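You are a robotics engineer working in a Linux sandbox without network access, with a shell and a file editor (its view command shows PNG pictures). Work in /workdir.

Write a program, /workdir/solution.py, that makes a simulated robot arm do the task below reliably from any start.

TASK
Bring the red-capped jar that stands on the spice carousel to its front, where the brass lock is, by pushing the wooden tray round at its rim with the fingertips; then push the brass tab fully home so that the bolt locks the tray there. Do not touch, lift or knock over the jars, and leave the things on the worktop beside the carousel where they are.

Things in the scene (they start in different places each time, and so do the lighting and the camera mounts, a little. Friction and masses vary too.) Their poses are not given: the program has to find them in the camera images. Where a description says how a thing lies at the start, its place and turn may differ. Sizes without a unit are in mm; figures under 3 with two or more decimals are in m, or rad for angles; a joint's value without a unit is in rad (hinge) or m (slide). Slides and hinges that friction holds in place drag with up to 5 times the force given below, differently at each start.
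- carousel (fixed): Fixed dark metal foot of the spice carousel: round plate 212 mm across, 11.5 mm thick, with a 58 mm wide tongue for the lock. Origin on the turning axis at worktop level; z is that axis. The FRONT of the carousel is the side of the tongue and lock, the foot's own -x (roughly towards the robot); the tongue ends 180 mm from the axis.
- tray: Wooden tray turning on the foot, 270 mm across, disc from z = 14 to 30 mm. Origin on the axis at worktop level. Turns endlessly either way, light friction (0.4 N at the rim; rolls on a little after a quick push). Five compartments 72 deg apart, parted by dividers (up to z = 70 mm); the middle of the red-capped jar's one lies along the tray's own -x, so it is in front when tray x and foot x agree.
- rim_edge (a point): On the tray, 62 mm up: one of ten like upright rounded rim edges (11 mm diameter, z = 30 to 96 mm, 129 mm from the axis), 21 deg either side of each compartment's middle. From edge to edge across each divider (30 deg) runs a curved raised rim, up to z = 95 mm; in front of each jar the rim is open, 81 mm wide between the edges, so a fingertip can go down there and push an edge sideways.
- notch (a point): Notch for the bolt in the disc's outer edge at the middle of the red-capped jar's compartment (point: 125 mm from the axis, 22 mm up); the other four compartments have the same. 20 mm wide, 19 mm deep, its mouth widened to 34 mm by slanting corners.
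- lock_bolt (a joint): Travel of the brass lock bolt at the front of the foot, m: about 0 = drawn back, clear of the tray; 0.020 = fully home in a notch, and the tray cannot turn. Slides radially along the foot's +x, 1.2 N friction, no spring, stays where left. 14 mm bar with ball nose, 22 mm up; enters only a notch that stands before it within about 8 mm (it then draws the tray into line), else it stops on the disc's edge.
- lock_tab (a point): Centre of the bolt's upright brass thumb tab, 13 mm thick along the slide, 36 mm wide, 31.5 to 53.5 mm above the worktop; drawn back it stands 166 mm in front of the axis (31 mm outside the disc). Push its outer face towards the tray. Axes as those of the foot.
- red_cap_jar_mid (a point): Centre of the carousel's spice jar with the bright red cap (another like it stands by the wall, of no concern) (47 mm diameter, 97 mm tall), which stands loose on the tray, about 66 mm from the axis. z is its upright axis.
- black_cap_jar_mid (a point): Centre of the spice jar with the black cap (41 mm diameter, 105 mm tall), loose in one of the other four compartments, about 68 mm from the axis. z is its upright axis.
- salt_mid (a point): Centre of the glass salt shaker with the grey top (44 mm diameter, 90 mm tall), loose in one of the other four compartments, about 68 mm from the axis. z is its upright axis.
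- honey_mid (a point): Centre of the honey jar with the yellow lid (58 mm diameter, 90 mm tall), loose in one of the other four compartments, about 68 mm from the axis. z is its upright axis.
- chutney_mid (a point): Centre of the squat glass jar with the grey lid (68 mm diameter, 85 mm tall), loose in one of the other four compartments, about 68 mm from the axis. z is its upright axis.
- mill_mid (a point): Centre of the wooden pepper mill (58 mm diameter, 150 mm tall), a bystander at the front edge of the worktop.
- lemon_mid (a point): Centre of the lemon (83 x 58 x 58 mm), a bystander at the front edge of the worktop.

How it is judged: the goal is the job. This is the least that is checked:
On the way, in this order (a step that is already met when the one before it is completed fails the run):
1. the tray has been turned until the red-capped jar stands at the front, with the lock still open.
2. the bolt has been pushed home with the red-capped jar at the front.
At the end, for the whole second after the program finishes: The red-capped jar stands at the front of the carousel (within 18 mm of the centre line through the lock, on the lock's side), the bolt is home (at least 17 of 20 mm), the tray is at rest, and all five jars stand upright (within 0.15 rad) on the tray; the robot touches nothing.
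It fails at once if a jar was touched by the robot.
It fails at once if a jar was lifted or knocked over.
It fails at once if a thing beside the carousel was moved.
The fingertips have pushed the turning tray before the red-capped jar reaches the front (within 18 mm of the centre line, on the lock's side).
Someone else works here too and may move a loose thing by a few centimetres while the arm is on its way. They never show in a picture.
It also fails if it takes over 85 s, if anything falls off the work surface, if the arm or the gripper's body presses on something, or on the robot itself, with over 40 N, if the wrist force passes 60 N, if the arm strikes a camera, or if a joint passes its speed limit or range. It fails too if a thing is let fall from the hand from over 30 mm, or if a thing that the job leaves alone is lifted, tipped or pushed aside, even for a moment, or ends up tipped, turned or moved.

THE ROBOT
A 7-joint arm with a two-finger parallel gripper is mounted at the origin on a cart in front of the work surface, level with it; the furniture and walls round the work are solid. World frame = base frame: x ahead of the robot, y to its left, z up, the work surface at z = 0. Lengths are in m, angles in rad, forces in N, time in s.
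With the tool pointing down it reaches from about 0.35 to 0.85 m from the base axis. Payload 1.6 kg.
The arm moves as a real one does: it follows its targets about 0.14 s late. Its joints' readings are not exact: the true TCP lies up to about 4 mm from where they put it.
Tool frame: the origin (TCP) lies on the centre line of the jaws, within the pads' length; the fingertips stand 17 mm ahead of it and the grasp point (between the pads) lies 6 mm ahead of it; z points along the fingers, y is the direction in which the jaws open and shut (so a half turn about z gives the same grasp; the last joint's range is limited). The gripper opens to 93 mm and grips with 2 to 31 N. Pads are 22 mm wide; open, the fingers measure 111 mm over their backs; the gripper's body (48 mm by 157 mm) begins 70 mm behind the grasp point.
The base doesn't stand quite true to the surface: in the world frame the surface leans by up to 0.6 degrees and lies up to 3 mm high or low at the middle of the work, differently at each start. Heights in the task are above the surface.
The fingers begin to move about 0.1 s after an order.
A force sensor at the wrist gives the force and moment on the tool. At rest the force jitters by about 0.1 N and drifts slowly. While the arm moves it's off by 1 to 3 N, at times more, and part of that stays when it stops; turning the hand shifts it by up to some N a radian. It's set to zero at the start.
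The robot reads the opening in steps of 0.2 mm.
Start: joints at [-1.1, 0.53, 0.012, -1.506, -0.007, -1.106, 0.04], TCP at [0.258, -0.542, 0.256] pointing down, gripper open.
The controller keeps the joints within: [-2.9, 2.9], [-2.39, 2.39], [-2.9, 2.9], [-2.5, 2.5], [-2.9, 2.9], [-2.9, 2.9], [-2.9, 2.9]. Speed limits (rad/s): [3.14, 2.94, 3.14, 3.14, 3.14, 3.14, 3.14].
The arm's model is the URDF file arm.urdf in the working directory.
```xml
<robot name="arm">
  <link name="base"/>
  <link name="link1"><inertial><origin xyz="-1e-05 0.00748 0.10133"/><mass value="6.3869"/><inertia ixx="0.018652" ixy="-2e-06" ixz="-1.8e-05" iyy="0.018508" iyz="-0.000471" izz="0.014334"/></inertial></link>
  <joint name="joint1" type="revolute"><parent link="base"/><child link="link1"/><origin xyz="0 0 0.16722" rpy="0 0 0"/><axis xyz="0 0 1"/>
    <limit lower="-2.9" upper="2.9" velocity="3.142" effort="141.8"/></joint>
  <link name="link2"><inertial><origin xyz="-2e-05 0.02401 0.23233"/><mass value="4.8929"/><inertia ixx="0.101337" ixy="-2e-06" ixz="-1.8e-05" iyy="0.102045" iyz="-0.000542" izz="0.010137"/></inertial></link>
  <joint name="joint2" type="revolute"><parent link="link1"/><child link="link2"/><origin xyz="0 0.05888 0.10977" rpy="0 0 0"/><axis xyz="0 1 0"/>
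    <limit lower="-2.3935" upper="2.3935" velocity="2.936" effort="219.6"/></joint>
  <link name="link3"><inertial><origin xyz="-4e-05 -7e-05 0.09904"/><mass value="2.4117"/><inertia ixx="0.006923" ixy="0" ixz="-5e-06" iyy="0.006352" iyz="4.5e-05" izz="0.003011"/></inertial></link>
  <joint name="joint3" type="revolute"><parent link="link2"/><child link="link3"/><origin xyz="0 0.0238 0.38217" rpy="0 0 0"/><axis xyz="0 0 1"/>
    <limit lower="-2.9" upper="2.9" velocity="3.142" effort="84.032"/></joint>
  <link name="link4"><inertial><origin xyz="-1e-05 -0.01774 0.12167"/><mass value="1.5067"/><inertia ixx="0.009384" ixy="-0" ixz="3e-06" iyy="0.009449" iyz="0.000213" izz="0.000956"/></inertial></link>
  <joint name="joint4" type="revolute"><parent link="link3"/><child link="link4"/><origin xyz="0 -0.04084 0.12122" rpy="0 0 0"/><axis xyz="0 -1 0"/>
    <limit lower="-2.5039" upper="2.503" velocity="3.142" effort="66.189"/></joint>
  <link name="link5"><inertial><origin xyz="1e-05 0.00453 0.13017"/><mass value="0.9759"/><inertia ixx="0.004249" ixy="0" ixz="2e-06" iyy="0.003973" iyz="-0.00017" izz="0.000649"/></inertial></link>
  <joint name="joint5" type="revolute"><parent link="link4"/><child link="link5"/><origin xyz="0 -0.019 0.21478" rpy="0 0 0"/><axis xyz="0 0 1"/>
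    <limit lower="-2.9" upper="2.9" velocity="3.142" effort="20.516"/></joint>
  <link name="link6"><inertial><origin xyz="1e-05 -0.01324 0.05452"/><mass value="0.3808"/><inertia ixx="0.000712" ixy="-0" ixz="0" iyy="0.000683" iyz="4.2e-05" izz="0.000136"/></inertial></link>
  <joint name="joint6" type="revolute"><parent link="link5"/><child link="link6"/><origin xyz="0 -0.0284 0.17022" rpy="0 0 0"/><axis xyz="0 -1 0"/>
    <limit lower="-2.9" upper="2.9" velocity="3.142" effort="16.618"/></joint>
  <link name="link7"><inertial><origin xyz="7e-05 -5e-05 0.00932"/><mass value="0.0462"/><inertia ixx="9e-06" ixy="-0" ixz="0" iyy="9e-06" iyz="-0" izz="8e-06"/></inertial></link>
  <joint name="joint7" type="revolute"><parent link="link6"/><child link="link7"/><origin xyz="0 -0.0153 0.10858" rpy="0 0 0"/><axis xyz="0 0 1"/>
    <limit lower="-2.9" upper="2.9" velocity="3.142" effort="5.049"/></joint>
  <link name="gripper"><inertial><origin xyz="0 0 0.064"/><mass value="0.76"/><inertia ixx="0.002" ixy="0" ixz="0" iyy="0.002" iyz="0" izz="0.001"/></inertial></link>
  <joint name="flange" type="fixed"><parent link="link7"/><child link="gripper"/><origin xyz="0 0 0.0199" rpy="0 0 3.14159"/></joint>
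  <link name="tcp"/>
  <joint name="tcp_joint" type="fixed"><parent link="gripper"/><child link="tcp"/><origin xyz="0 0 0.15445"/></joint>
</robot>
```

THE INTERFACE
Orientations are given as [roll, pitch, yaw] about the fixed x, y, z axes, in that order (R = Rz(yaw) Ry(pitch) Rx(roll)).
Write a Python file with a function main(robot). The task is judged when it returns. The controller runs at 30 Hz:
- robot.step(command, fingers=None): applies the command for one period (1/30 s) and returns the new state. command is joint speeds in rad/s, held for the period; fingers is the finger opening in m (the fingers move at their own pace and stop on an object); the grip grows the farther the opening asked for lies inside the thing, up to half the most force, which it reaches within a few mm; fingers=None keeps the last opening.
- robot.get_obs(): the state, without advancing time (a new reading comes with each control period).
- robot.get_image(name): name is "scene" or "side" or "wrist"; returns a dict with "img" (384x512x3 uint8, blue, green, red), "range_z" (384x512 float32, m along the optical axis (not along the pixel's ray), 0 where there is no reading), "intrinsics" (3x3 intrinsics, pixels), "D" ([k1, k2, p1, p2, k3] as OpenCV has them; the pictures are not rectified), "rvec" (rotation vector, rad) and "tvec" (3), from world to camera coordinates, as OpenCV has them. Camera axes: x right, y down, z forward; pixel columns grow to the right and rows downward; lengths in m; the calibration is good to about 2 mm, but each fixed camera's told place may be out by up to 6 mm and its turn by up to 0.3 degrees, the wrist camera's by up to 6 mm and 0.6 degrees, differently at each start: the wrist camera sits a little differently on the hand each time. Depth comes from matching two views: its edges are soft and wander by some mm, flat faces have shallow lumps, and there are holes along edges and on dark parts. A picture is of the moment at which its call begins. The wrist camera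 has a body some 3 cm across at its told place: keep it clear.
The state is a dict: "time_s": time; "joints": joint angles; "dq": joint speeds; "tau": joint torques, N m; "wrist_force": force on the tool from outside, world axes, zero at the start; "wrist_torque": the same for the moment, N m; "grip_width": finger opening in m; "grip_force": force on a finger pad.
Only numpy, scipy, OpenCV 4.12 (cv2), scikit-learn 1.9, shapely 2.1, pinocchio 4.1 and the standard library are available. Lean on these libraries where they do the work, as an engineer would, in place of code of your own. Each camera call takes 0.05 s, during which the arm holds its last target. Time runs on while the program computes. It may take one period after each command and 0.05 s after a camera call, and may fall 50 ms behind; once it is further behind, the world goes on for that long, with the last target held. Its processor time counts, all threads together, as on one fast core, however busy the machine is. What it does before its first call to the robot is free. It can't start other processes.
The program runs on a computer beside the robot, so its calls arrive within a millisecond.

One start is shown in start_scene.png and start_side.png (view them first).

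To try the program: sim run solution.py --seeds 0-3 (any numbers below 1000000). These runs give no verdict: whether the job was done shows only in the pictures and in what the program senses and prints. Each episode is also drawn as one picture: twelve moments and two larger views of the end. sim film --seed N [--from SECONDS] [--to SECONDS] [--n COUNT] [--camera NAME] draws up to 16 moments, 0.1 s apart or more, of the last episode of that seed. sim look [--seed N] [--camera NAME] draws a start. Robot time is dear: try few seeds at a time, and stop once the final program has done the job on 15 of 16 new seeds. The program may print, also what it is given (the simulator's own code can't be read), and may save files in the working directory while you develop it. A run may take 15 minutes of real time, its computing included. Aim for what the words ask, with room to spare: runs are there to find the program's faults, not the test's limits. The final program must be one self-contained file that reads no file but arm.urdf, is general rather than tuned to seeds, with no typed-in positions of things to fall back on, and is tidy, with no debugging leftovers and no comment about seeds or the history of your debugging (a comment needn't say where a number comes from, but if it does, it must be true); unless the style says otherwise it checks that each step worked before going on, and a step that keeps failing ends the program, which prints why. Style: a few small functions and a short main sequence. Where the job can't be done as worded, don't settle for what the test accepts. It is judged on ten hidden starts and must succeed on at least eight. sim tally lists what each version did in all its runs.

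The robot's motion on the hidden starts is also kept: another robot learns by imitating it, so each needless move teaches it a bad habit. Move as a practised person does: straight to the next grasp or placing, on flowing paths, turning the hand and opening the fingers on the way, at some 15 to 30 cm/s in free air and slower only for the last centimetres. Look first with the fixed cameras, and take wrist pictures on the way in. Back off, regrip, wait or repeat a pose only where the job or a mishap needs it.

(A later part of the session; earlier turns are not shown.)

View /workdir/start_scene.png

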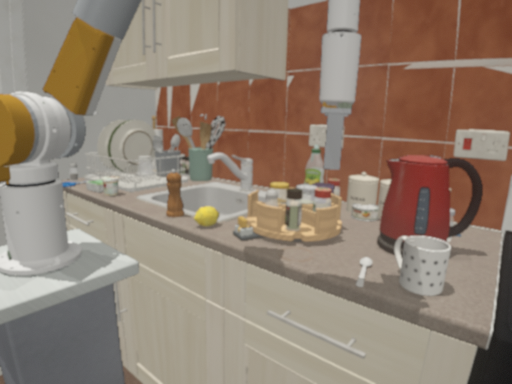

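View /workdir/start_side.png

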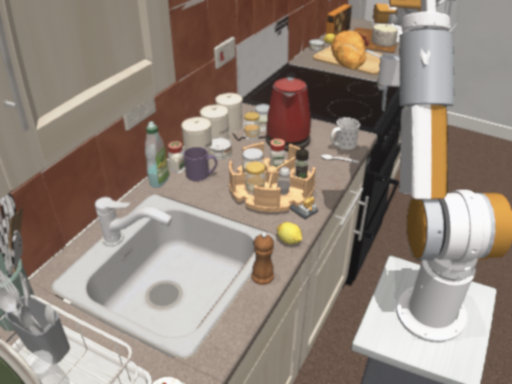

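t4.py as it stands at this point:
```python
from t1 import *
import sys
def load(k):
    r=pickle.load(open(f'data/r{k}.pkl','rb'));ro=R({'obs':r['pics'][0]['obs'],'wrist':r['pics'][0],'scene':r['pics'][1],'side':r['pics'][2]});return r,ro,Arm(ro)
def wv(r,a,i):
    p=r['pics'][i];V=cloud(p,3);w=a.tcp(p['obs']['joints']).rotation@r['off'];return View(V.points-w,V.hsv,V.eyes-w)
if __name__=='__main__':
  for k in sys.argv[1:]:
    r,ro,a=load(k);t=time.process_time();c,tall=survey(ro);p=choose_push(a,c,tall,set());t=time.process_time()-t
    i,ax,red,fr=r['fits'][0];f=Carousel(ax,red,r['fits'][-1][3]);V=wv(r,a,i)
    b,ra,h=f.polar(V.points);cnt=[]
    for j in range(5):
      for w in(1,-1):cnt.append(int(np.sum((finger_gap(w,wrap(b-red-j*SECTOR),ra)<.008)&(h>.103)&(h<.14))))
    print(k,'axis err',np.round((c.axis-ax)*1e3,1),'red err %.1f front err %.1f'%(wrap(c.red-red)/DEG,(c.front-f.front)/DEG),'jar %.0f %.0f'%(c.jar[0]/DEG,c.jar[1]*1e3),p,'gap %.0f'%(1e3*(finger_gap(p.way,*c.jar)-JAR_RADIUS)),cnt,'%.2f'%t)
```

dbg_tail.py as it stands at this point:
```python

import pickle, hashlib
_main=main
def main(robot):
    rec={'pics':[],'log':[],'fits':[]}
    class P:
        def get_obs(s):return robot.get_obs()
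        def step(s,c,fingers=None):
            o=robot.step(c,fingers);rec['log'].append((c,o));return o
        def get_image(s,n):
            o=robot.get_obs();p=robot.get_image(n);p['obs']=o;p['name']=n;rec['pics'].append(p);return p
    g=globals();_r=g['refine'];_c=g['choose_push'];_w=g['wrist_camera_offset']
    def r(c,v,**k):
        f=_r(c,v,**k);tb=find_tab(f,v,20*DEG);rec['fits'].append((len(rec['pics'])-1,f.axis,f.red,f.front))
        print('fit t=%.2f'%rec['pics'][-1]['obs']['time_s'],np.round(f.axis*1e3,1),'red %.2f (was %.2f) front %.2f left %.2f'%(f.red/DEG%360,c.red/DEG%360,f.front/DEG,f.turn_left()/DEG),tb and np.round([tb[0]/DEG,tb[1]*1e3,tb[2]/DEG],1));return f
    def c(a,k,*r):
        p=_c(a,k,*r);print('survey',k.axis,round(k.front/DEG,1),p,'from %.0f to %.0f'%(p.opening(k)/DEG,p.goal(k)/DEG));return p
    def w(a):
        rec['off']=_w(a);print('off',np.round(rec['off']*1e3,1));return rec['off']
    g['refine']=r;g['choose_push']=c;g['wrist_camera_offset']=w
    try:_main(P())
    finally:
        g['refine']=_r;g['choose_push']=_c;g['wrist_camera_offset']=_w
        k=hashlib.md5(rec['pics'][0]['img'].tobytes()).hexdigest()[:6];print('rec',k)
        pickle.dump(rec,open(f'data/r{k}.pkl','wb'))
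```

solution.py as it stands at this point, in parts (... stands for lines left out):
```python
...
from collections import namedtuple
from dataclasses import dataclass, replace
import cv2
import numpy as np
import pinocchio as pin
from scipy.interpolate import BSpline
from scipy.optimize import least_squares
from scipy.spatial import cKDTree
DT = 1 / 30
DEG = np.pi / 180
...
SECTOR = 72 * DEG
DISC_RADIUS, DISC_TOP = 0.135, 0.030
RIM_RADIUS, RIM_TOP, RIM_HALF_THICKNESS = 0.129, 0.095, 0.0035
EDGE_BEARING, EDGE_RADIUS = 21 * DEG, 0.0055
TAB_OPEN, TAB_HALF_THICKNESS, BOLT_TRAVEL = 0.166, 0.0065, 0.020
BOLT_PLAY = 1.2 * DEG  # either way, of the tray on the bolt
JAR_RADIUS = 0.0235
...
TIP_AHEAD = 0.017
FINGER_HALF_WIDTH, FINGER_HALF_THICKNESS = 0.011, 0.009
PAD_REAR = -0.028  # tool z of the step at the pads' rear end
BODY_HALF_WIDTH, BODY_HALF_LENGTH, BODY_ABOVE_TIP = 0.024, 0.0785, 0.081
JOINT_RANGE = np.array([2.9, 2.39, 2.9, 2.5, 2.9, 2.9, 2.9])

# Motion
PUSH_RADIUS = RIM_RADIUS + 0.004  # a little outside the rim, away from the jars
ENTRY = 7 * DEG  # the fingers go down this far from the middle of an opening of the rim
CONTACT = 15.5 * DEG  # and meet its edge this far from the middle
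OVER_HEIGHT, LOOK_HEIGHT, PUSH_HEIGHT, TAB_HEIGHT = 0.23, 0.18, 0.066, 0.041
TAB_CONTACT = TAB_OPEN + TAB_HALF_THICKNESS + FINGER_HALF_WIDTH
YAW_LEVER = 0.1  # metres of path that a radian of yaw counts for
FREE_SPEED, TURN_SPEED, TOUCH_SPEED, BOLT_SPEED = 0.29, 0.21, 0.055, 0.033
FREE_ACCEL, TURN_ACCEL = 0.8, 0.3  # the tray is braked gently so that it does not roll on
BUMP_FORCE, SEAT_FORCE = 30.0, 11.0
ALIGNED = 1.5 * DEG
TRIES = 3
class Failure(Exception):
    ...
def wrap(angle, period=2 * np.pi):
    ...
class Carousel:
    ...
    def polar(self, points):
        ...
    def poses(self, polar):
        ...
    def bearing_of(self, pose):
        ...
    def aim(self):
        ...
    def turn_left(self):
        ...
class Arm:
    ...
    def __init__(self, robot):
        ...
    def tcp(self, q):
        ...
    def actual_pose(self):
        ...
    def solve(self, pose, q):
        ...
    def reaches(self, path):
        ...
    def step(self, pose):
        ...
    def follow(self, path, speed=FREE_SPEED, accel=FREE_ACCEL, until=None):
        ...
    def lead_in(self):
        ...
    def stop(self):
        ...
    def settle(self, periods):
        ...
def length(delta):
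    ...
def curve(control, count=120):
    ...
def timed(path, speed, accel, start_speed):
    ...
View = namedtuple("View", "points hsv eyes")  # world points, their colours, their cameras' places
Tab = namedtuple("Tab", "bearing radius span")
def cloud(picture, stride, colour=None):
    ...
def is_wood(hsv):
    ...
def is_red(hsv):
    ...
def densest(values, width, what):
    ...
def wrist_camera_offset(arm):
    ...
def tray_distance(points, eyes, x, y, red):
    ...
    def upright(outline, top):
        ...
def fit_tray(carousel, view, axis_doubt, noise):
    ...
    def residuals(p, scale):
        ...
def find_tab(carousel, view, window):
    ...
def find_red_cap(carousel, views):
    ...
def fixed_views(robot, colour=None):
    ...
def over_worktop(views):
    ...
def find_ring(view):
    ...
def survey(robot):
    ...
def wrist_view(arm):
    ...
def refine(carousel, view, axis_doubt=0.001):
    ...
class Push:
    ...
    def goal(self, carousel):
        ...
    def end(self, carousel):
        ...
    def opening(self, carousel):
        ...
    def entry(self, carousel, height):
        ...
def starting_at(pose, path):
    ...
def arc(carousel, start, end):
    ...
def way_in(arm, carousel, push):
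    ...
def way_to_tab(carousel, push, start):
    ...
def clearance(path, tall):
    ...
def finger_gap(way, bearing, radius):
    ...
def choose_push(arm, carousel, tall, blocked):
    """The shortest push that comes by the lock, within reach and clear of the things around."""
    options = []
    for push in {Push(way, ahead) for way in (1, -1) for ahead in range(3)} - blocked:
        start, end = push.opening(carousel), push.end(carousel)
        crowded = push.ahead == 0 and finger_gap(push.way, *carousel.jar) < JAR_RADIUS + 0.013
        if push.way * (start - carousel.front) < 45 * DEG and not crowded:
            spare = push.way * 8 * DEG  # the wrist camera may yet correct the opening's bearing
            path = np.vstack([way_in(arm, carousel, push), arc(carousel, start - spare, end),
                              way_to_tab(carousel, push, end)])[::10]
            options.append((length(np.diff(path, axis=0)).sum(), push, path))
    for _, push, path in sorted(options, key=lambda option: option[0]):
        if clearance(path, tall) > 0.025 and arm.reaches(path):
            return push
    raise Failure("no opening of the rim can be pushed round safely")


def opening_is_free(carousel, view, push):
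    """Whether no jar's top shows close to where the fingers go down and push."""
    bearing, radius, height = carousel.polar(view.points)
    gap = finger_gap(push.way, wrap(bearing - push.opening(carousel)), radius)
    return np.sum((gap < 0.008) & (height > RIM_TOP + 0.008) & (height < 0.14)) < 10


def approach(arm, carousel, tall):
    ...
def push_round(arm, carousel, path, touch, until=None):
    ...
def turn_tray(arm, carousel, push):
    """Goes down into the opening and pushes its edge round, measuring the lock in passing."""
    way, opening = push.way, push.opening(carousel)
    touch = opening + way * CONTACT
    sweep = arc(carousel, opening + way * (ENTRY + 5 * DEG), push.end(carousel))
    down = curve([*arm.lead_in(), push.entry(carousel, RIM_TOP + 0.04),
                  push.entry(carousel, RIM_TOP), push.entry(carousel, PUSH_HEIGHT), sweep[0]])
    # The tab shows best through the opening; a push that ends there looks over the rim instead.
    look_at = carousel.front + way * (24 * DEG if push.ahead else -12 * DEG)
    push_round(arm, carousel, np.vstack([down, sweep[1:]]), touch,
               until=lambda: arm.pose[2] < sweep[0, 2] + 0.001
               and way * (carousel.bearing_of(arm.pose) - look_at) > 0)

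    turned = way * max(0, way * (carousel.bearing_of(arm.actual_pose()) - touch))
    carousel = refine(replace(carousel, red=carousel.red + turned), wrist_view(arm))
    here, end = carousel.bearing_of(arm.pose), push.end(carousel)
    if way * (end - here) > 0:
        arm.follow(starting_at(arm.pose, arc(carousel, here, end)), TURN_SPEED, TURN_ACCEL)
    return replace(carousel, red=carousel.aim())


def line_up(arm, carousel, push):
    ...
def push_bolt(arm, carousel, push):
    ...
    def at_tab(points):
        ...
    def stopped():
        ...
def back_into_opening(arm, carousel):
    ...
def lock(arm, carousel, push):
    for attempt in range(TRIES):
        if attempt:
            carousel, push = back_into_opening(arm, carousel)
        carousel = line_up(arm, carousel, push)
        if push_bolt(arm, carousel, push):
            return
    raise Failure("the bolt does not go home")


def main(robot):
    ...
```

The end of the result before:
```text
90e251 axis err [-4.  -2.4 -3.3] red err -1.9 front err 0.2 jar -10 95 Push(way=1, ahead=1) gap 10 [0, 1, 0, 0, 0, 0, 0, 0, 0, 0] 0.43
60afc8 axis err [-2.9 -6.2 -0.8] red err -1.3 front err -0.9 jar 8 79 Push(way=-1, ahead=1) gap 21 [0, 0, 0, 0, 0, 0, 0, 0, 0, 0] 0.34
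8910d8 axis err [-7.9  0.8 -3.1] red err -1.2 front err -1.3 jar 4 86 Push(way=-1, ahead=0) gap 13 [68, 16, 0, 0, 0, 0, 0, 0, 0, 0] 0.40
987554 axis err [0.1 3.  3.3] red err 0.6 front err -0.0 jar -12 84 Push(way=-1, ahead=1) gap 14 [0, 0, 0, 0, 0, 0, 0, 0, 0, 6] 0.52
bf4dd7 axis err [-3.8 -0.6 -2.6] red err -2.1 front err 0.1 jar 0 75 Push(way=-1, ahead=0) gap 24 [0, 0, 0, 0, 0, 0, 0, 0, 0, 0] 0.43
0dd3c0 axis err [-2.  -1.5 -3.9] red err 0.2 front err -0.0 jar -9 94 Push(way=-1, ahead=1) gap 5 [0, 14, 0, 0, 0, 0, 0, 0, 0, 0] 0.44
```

```bash
cd /workdir; python - <<'E'
s=open('solution.py').read()
def rep(a,b,n=1):
    global s
    assert s.count(a)==n,(a,s.count(a));s=s.replace(a,b)
rep("ENTRY = 7 * DEG","ENTRY = 9 * DEG");rep("ENTRY + 5 * DEG","ENTRY + 4 * DEG");rep("JAR_RADIUS + 0.013","JAR_RADIUS + 0.016")
rep("arm.follow(starting_at(arm.pose, arc(carousel, here, end)), TURN_SPEED, TURN_ACCEL)","push_round(arm, carousel, starting_at(arm.pose, arc(carousel, here, end)), touch)")
open('solution.py','w').write(s)
t=open('dbg_tail.py').read()
t=t.replace("round(k.front/DEG,1),p,","round(k.front/DEG,1),'jar %.0f %.0f'%(k.jar[0]/DEG,k.jar[1]*1e3),p,")
t=t.replace("g['refine']=r;","np.set_printoptions(suppress=True,precision=4);g['refine']=r;")
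open('dbg_tail.py','w').write(t)
E
cat solution.py dbg_tail.py > dbg.py; sim run dbg.py --seeds 2,5,0,6,7,8
```

```text
seed 2: ran (9.31 s, 0.09 s of it while the program computed)
  peaks (forces smoothed over 0.04 s; joint_speed as a share of its limit): {'wrist_N': 20.77, 'joint_speed': 0.57}
  printed:
    off [-4.6  1.   0.5]
    survey [ 0.5565 -0.2526 -0.003 ] 154.2 jar 4 86 Push(way=-1, ahead=1) from 137 to 82
    fit t=1.84 [ 564.7 -254.     0.4] red 210.12 (was 209.36) front 154.94 left -55.17 [154.9 162.5  10.4]
    fit t=2.59 [ 564.3 -253.3    1.3] red 210.18 (was 210.12) front 154.21 left -55.97 [154.2 162.7  10.1]
    fit t=4.28 [ 564.1 -253.2    4.9] red 154.08 (was 154.21) front 154.21 left 0.12 None
    Bolt travel: 20 mm by touch, 21 mm by sight.
    The red-capped jar is at the front and the tray is locked.
    rec 8910d8
seed 5: ran (8.97 s, 0.09 s of it while the program computed)
  peaks (forces smoothed over 0.04 s; joint_speed as a share of its limit): {'wrist_N': 19.63, 'joint_speed': 0.59}
  printed:
    off [4.  1.8 1.7]
    survey [ 0.5537 -0.3375 -0.0042] 162.3 jar -9 94 Push(way=-1, ahead=1) from 143 to 92
    fit t=1.57 [ 556.5 -337.7    0.2] red 213.95 (was 214.77) front 161.70 left -51.05 [161.7 164.3  10.9]
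    fit t=2.29 [ 556.  -336.8    0.7] red 214.30 (was 213.95) front 160.77 left -52.34 [160.8 161.4  10.4]
    fit t=3.94 [ 555.7 -337.1    0.8] red 161.50 (was 161.97) front 160.77 left 0.47 None
    Bolt travel: 20 mm by touch, 20 mm by sight.
    The red-capped jar is at the front and the tray is locked.
    rec 0dd3c0
seed 0: ran (10.12 s, 0.1 s of it while the program computed)
  peaks (forces smoothed over 0.04 s; joint_speed as a share of its limit): {'wrist_N': 18.91, 'joint_speed': 0.57}
  printed:
    off [-3.5  2.1 -2. ]
    survey [ 0.5464 -0.3318  0.0012] 152.4 jar -10 95 Push(way=1, ahead=1) from 107 to 226
    fit t=1.72 [ 551.2 -327.1    3.6] red 36.25 (was 34.91) front 152.67 left 117.61 [152.7 162.   10.7]
    fit t=3.57 [ 549.2 -327.     4.1] red 78.69 (was 78.90) front 152.59 left 75.11 [152.6 162.   11. ]
    fit t=5.02 [ 547.6 -327.5    2.9] red 154.33 (was 153.79) front 152.59 left -0.54 None
    Bolt travel: 21 mm by touch, 22 mm by sight.
    The red-capped jar is at the front and the tray is locked.
    rec 90e251
seed 6: ran (9.72 s, 0.14 s of it while the program computed)
  peaks (forces smoothed over 0.04 s; joint_speed as a share of its limit): {'wrist_N': 21.14, 'joint_speed': 0.49}
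  printed:
    off [-0.5  1.9 -4.6]
    survey [ 0.5975 -0.2528  0.0051] 166.0 jar 1 72 Push(way=-1, ahead=0) from 294 to 166
    fit t=2.06 [ 594.3 -256.8    3.8] red 297.20 (was 294.41) front 165.99 left -131.20 None
    fit t=4.67 [ 595.5 -255.5    4.7] red 201.55 (was 201.25) front 165.27 left -36.28 [165.3 162.6  10.8]
    fit t=5.59 [ 596.2 -255.5    4.8] red 165.59 (was 165.27) front 164.74 left -0.85 [164.7 162.4  10.9]
    Bolt travel: 20 mm by touch, 20 mm by sight.
    The red-capped jar is at the front and the tray is locked.
    rec 910d1c
seed 7: ran (9.12 s, 0.11 s of it while the program computed)
  peaks (forces smoothed over 0.04 s; joint_speed as a share of its limit): {'wrist_N': 20.01, 'joint_speed': 0.5}
  printed:
    off [-0.9 -1.4 -1.2]
    survey [ 0.5517 -0.2832  0.0011] 158.7 jar 1 75 Push(way=1, ahead=0) from 68 to 159
    fit t=2.02 [ 558.8 -282.3    2. ] red 69.49 (was 67.61) front 160.06 left 90.56 [160.1 162.9  10.8]
    fit t=4.08 [ 558.7 -282.     2.5] red 123.59 (was 123.46) front 159.82 left 36.23 [159.8 162.9  10.6]
    fit t=4.99 [ 557.5 -281.7    1.2] red 159.61 (was 159.82) front 160.04 left 0.43 [160.  161.9  11. ]
    Bolt travel: 20 mm by touch, 20 mm by sight.
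    The red-capped jar is at the front and the tray is locked.
    rec 7b3e86
seed 8: ran (10.33 s, 0.12 s of it while the program computed)
  peaks (forces smoothed over 0.04 s; joint_speed as a share of its limit): {'wrist_N': 17.59, 'joint_speed': 0.61}
  printed:
    off [-1.3 -1.7 -2.4]
    survey [ 0.5803 -0.2429  0.0027] 178.5 jar -9 63 Push(way=-1, ahead=1) from 252 to 108
    fit t=1.67 [ 578.7 -241.5    3.4] red 322.99 (was 323.99) front 179.95 left -141.84 [180.  163.3  10.5]
    fit t=3.88 [ 578.6 -240.4    2.7] red 252.91 (was 252.64) front 178.54 left -73.17 [178.5 163.9  10.5]
    fit t=5.30 [ 578.7 -240.5    4.8] red 179.62 (was 179.74) front 178.54 left 0.12 None
    Bolt travel: 20 mm by touch, 20 mm by sight.
    The red-capped jar is at the front and the tray is locked.
    rec 45e6cc
seed 0 drawn, picture: /workdir/pics/film_20_0.png
seed 2 drawn, picture: /workdir/pics/film_20_2.png
seed 5 drawn, picture: /workdir/pics/film_20_5.png
seed 6 drawn, picture: /workdir/pics/film_20_6.png
seed 7 drawn, picture: /workdir/pics/film_20_7.png
seed 8 drawn, picture: /workdir/pics/film_20_8.png
6 run
```

```bash
cd /workdir; cat > fin.py <<'E'
from t4 import *
o=[]
for k in sys.argv[1:]:
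    r,ro,a=load(k);c=Carousel(*r['fits'][-1][1:]);i=len(r['pics'])-1;p=r['pics'][i];w=a.tcp(p['obs']['joints']).rotation@r['off']
    V=wv(r,a,i);c2=fit_tray(c,V,.002,.002);tb=find_tab(c2,V,.3);c2.front=tb.bearing
    # cap outline: upper cap pixels, rays cut with the cap's top plane
    hsv=cv2.cvtColor(p['img'],cv2.COLOR_BGR2HSV);m=((hsv[...,0]<=9)|(hsv[...,0]>170))&(hsv[...,1]>60)&(hsv[...,1]<150)&(p['range_z']<.135);m[170:]=0
    m=cv2.morphologyEx(m.astype(np.uint8),cv2.MORPH_OPEN,np.ones((3,3)));off=None
    if m.sum()>200:
        cn=max(cv2.findContours(m,0,1)[0],key=cv2.contourArea);hull=np.zeros_like(m);cv2.fillConvexPoly(hull,cv2.convexHull(cn),1);cn=cv2.findContours(hull,0,1)[0][0];cn=cn[cn[:,0,1]>1]
        n=cv2.undistortPoints(cn.astype(float),p['intrinsics'],p['D'])[:,0];d=np.c_[n,np.ones(len(n))]@cv2.Rodrigues(p['rvec'])[0];e=V.eyes[0]
        P=(e+d*((c2.axis[2]+.127-e[2])/d[:,2:]))[:,:2]-c2.axis[:2];u=np.array([np.cos(c2.front),np.sin(c2.front)]);Q=np.c_[P@u,P@[-u[1],u[0]]]
        off=np.round(least_squares(lambda x:np.hypot(*(Q-x).T)-.022,Q.mean(0)-[.015,0],loss='cauchy',f_scale=.001).x*1e3,1)
    s,tall=survey(ro);path=[]
    for cm,ob in r['log']:a.obs=ob;a.pose=a.actual_pose();path.append(a.pose)
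    path=np.array(path);F=max(np.linalg.norm(ob['wrist_force']) for (cm,ob),q in zip(r['log'],path) if q[2]-c.axis[2]>.06)
    print(k,'cap (radius, lateral)',off,'tray-lock %.1f deg'%(wrap(c2.red-c2.front)/DEG),'tab %.1f'%(tb.radius*1e3),'body clearance %.0f'%(1e3*min(clearance(path,tall),.099)),'max F off tab %.1f'%F,'path %.2f'%np.linalg.norm(np.diff(path[:,:3],axis=0),axis=1).sum())
    o.append(cv2.resize(p['img'][:260,60:452],None,fx=1,fy=1))
while len(o)%4:o.append(o[0]*0)
cv2.imwrite('a.png',np.vstack([np.hstack(o[i:i+4]) for i in range(0,len(o),4)]))
E
python fin.py 8910d8 0dd3c0 90e251 910d1c 7b3e86 45e6cc 987554 bf4dd7; sim film --seed 6 --from 1.5 --to 4.5 --n 12 --camera scene
```

View /workdir/a.png

View /workdir/pics/part_3_6.png

```text
8910d8 cap (radius, lateral) [98.   4.8] tray-lock -1.2 deg tab 145.5 body clearance 99 max F off tab 2.2 path 1.10
0dd3c0 cap (radius, lateral) None tray-lock -0.3 deg tab 146.1 body clearance 99 max F off tab 2.5 path 1.00
90e251 cap (radius, lateral) [ 88.3 -13.8] tray-lock 1.4 deg tab 145.4 body clearance 55 max F off tab 4.4 path 1.20
910d1c cap (radius, lateral) None tray-lock 0.2 deg tab 145.8 body clearance 99 max F off tab 3.8 path 1.02
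7b3e86 cap (radius, lateral) [74.9  9.6] tray-lock -0.1 deg tab 146.4 body clearance 99 max F off tab 3.8 path 1.02
45e6cc cap (radius, lateral) None tray-lock 0.3 deg tab 145.3 body clearance 99 max F off tab 4.7 path 1.17
987554 cap (radius, lateral) [80.5 -6.8] tray-lock -0.0 deg tab 145.3 body clearance 32 max F off tab 3.2 path 0.82
bf4dd7 cap (radius, lateral) [78.7 -5.5] tray-lock 0.3 deg tab 145.9 body clearance 61 max F off tab 3.8 path 0.80
picture: /workdir/pics/part_3_6.png
```

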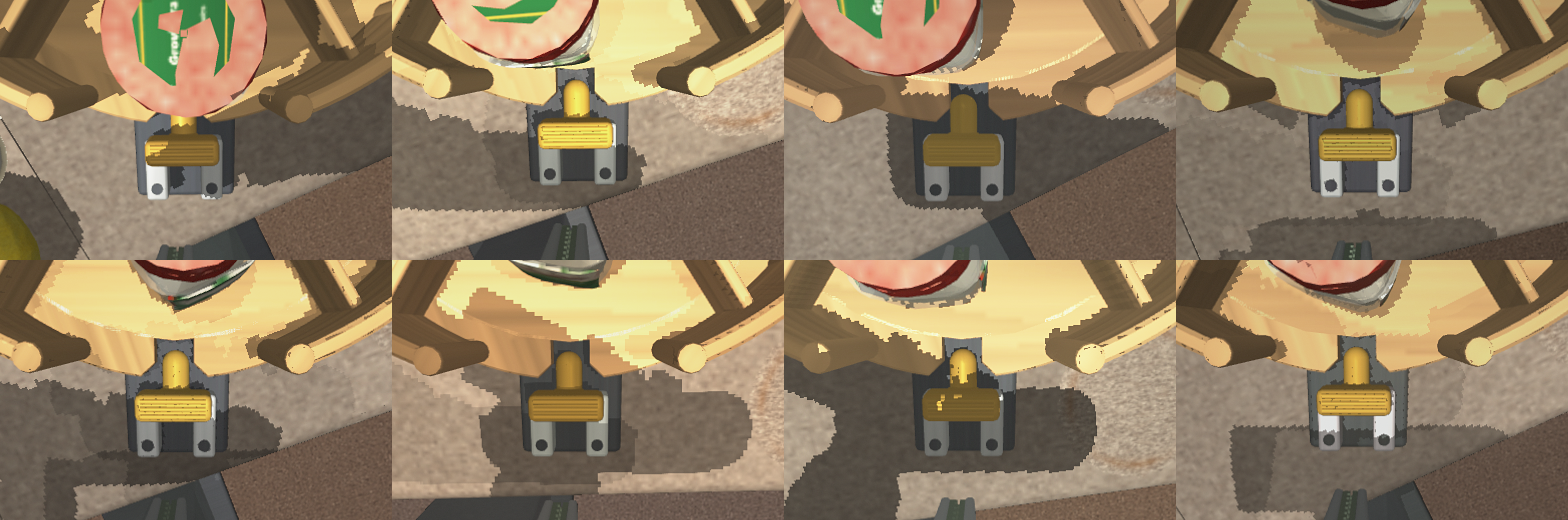

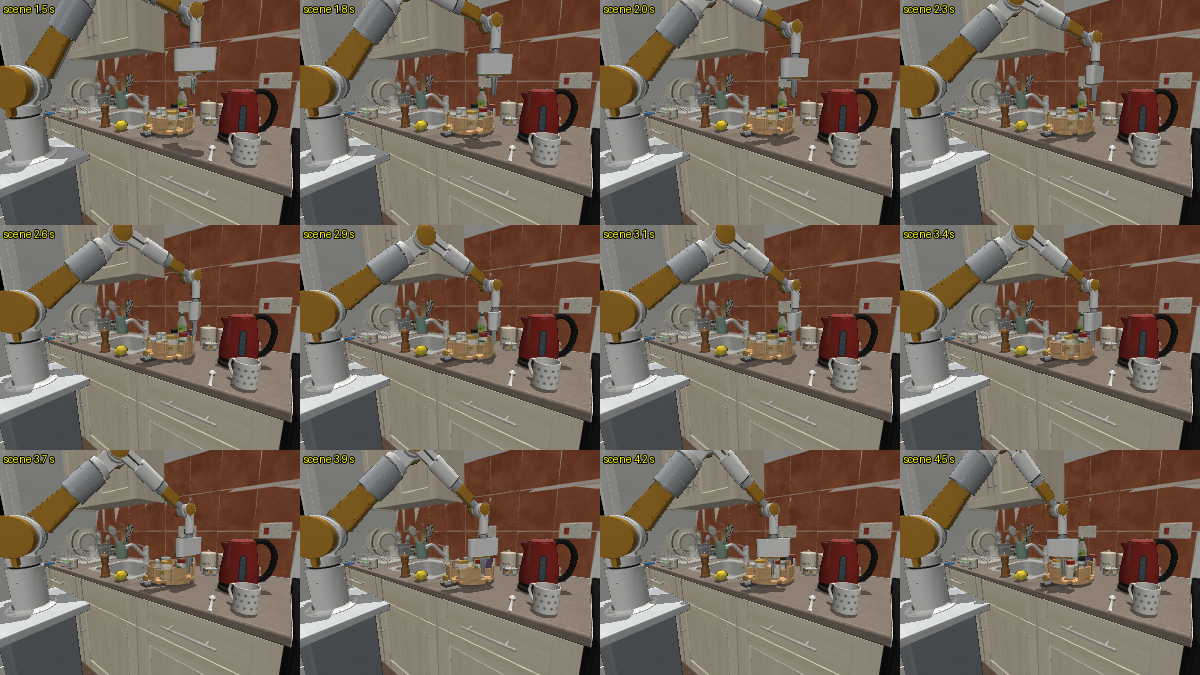

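```bash
cd /workdir; cat > t5.py <<'E'
from t4 import *
import glob
for f in sorted(glob.glob('data/r*.pkl')):
    k=f[6:12];r,ro,a=load(k);c=Carousel(*r['fits'][0][1:]);V=wv(r,a,r['fits'][0][0]);b,ra,h=c.polar(V.points)
    d=np.abs(tray_distance(V.points-[0,0,c.axis[2]],V.eyes,*c.axis[:2],c.red));m=(d<.001)&(ra>.11)&(h>.025)
    pc=lambda x:np.percentile(x,[5,50,95],axis=0).T.astype(int).tolist()
    cnt=[int(np.sum((finger_gap(w,wrap(b-c.red-j*SECTOR),ra)<.011)&(h>.103)&(h<.14))) for j in range(5) for w in (1,-1)]
    V2=wv(r,a,len(r['pics'])-1);c2=Carousel(*r['fits'][-1][1:]);b,ra,h=c2.polar(V2.points);t=(abs(wrap(b-c2.front))<.1)&(abs(ra-.146)<.004)&(h>.048)&(h<.06)
    caps=[]
    for p in r['pics']:
        if p['name']!='wrist':
            W=cloud(p,1,is_red);b,ra,h=c.polar(W.points);caps.append(int(np.sum((ra<.135)&(h>.095)&(h<.14))))
    print(k,'wood',pc(V.hsv[m])[:2],'res %.1f'%(1e3*np.median(d[is_wood(V.hsv)&(c.polar(V.points)[1]>.1)&(c.polar(V.points)[1]<.148)&(c.polar(V.points)[2]>.018)&(c.polar(V.points)[2]<.11)])),'tab',t.any() and pc(V2.hsv[t])[:2],cnt,caps)
E
python t5.py
python - <<'E'
s=open('solution.py').read()
s=s.replace("JAR_RADIUS + 0.016","JAR_RADIUS + 0.018").replace("(gap < 0.008)","(gap < 0.011)")
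open('solution.py','w').write(s)
t=open('dbg_tail.py').read().replace("data/r{k}","data/f{k}")
open('f1.py','w').write(s.replace(" and not crowded","")+t)
open('f2.py','w').write(s.replace("here, end = carousel.bearing_of(arm.pose), push.end(carousel)","here, end = carousel.bearing_of(arm.pose), push.end(carousel)+way*6*DEG")+t)
open('f3.py','w').write(s.replace("here, end = carousel.bearing_of(arm.pose), push.end(carousel)","here, end = carousel.bearing_of(arm.pose), push.end(carousel)-way*9*DEG").replace("        carousel = line_up(arm, carousel, push)","        if attempt: carousel = line_up(arm, carousel, push)")+t)
E
sim run f1.py --seeds 2; sim run f2.py --seeds 7; sim run f3.py --seeds 4
```

```text
0dd3c0 wood [[17, 18, 27], [83, 112, 121]] res 0.8 tab [[20, 24, 29], [146, 165, 174]] [0, 28, 0, 0, 0, 0, 0, 0, 0, 0] [116, 54, 91, 56]
45e6cc wood [[15, 18, 28], [82, 119, 132]] res 1.2 tab [[19, 19, 20], [169, 172, 175]] [0, 0, 0, 0, 0, 0, 0, 0, 0, 0] [39, 54, 65, 66]
60afc8 wood [[16, 17, 18], [118, 126, 131]] res 0.7 tab [[17, 18, 19], [160, 165, 168]] [0, 0, 0, 0, 0, 0, 0, 0, 0, 0] [55, 52]
7b3e86 wood [[15, 17, 18], [112, 121, 129]] res 1.0 tab [[21, 24, 25], [158, 161, 167]] [0, 0, 0, 0, 0, 0, 0, 0, 0, 0] [18, 58, 72, 31]
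8910d8 wood [[16, 17, 21], [110, 118, 124]] res 0.8 tab [[19, 19, 25], [158, 162, 166]] [75, 26, 0, 0, 0, 0, 0, 0, 0, 0] [100, 56, 97, 84]
90e251 wood [[15, 16, 17], [104, 109, 116]] res 1.0 tab [[20, 21, 21], [147, 151, 154]] [0, 0, 0, 0, 0, 0, 0, 0, 0, 0] [55, 39, 87, 58]
910d1c wood [[16, 17, 25], [94, 113, 120]] res 0.7 tab [[20, 21, 25], [156, 164, 170]] [0, 0, 0, 0, 0, 0, 0, 0, 0, 0] [64, 50, 78, 0]
987554 wood [[17, 18, 22], [104, 111, 115]] res 0.9 tab [[20, 20, 21], [148, 154, 159]] [0, 0, 0, 0, 0, 0, 0, 0, 0, 8] [84, 61, 82, 0]
bf4dd7 wood [[16, 17, 20], [107, 118, 123]] res 0.7 tab [[20, 21, 22], [164, 167, 171]] [0, 0, 0, 0, 0, 0, 0, 0, 0, 0] [90, 56, 79, 3]
seed 2: ran (10.28 s, 0.05 s of it while the program computed)
  peaks (forces smoothed over 0.04 s; joint_speed as a share of its limit): {'wrist_N': 20.86, 'joint_speed': 0.69}
  printed:
    off [-4.6  1.   0.5]
    survey [ 0.5565 -0.2526 -0.003 ] 154.2 jar 4 86 Push(way=-1, ahead=0) from 209 to 154
    fit t=1.47 [ 564.8 -253.2    0.1] red 211.03 (was 209.36) front 155.79 left -55.24 [155.8 162.6  11.4]
    survey [ 0.5648 -0.2532  0.0001] 155.8 jar 4 86 Push(way=-1, ahead=1) from 139 to 84
    fit t=2.88 [ 564.9 -253.5    1.1] red 210.45 (was 211.03) front 154.70 left -55.74 [154.7 162.6  10.3]
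    fit t=3.53 [ 564.4 -253.2    1.5] red 210.21 (was 210.45) front 154.21 left -56.01 [154.2 162.9  10.2]
    fit t=5.25 [ 564.1 -253.2    4.8] red 153.91 (was 154.21) front 154.21 left 0.30 None
    Bolt travel: 20 mm by touch, 21 mm by sight.
    The red-capped jar is at the front and the tray is locked.
    rec 8910d8
seed 2 drawn, picture: /workdir/pics/film_21_2.png
1 run
seed 7: ran (10.44 s, 0.11 s of it while the program computed)
  peaks (forces smoothed over 0.04 s; joint_speed as a share of its limit): {'wrist_N': 19.72, 'joint_speed': 0.5}
  printed:
    off [-0.9 -1.4 -1.2]
    survey [ 0.5517 -0.2832  0.0011] 158.7 jar 1 75 Push(way=1, ahead=0) from 68 to 159
    fit t=2.02 [ 558.8 -282.3    2. ] red 69.49 (was 67.61) front 160.06 left 90.56 [160.1 162.9  10.8]
    fit t=4.08 [ 558.7 -282.     2.5] red 123.59 (was 123.46) front 159.82 left 36.23 [159.8 162.9  10.6]
    fit t=5.06 [ 557.3 -281.8    1.2] red 165.64 (was 159.82) front 159.98 left -5.66 [160.  162.   10.9]
    fit t=6.34 [ 558.3 -282.2    2.7] red 159.69 (was 159.98) front 159.87 left 0.18 [159.9 162.4  10.6]
    Bolt travel: 20 mm by touch, 20 mm by sight.
    The red-capped jar is at the front and the tray is locked.
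    rec 7b3e86
seed 7 drawn, picture: /workdir/pics/film_22_7.png
1 run
seed 4: ran (12.52 s, 0.12 s of it while the program computed)
  peaks (forces smoothed over 0.04 s; joint_speed as a share of its limit): {'wrist_N': 20.9, 'joint_speed': 0.49}
  printed:
    off [0.7 0.3 4.5]
    survey [ 0.561  -0.2999  0.003 ] 155.1 jar 0 75 Push(way=-1, ahead=0) from 242 to 155
    fit t=1.50 [ 564.7 -299.     5.6] red 244.07 (was 241.73) front 155.06 left -89.01 [160.2 160.8   2.6]
    fit t=3.48 [ 566.4 -299.5    5.7] red 190.87 (was 191.32) front 155.33 left -35.54 [155.3 164.   10.9]
    Bolt travel: 7 mm by touch, 7 mm by sight.
    fit t=6.38 [ 567.5 -299.1    5.5] red 164.29 (was 155.33) front 155.00 left -9.29 [155.  159.7  11.1]
    fit t=7.23 [ 566.7 -299.5    5.5] red 164.26 (was 164.29) front 155.00 left -9.27 [153.1 157.7   7.5]
    fit t=8.42 [ 567.3 -299.9    5.3] red 154.96 (was 155.00) front 154.88 left -0.08 [154.9 158.1  11.2]
    Bolt travel: 20 mm by touch, 19 mm by sight.
    The red-capped jar is at the front and the tray is locked.
    rec bf4dd7
seed 4 drawn, picture: /workdir/pics/film_23_4.png
1 run
```

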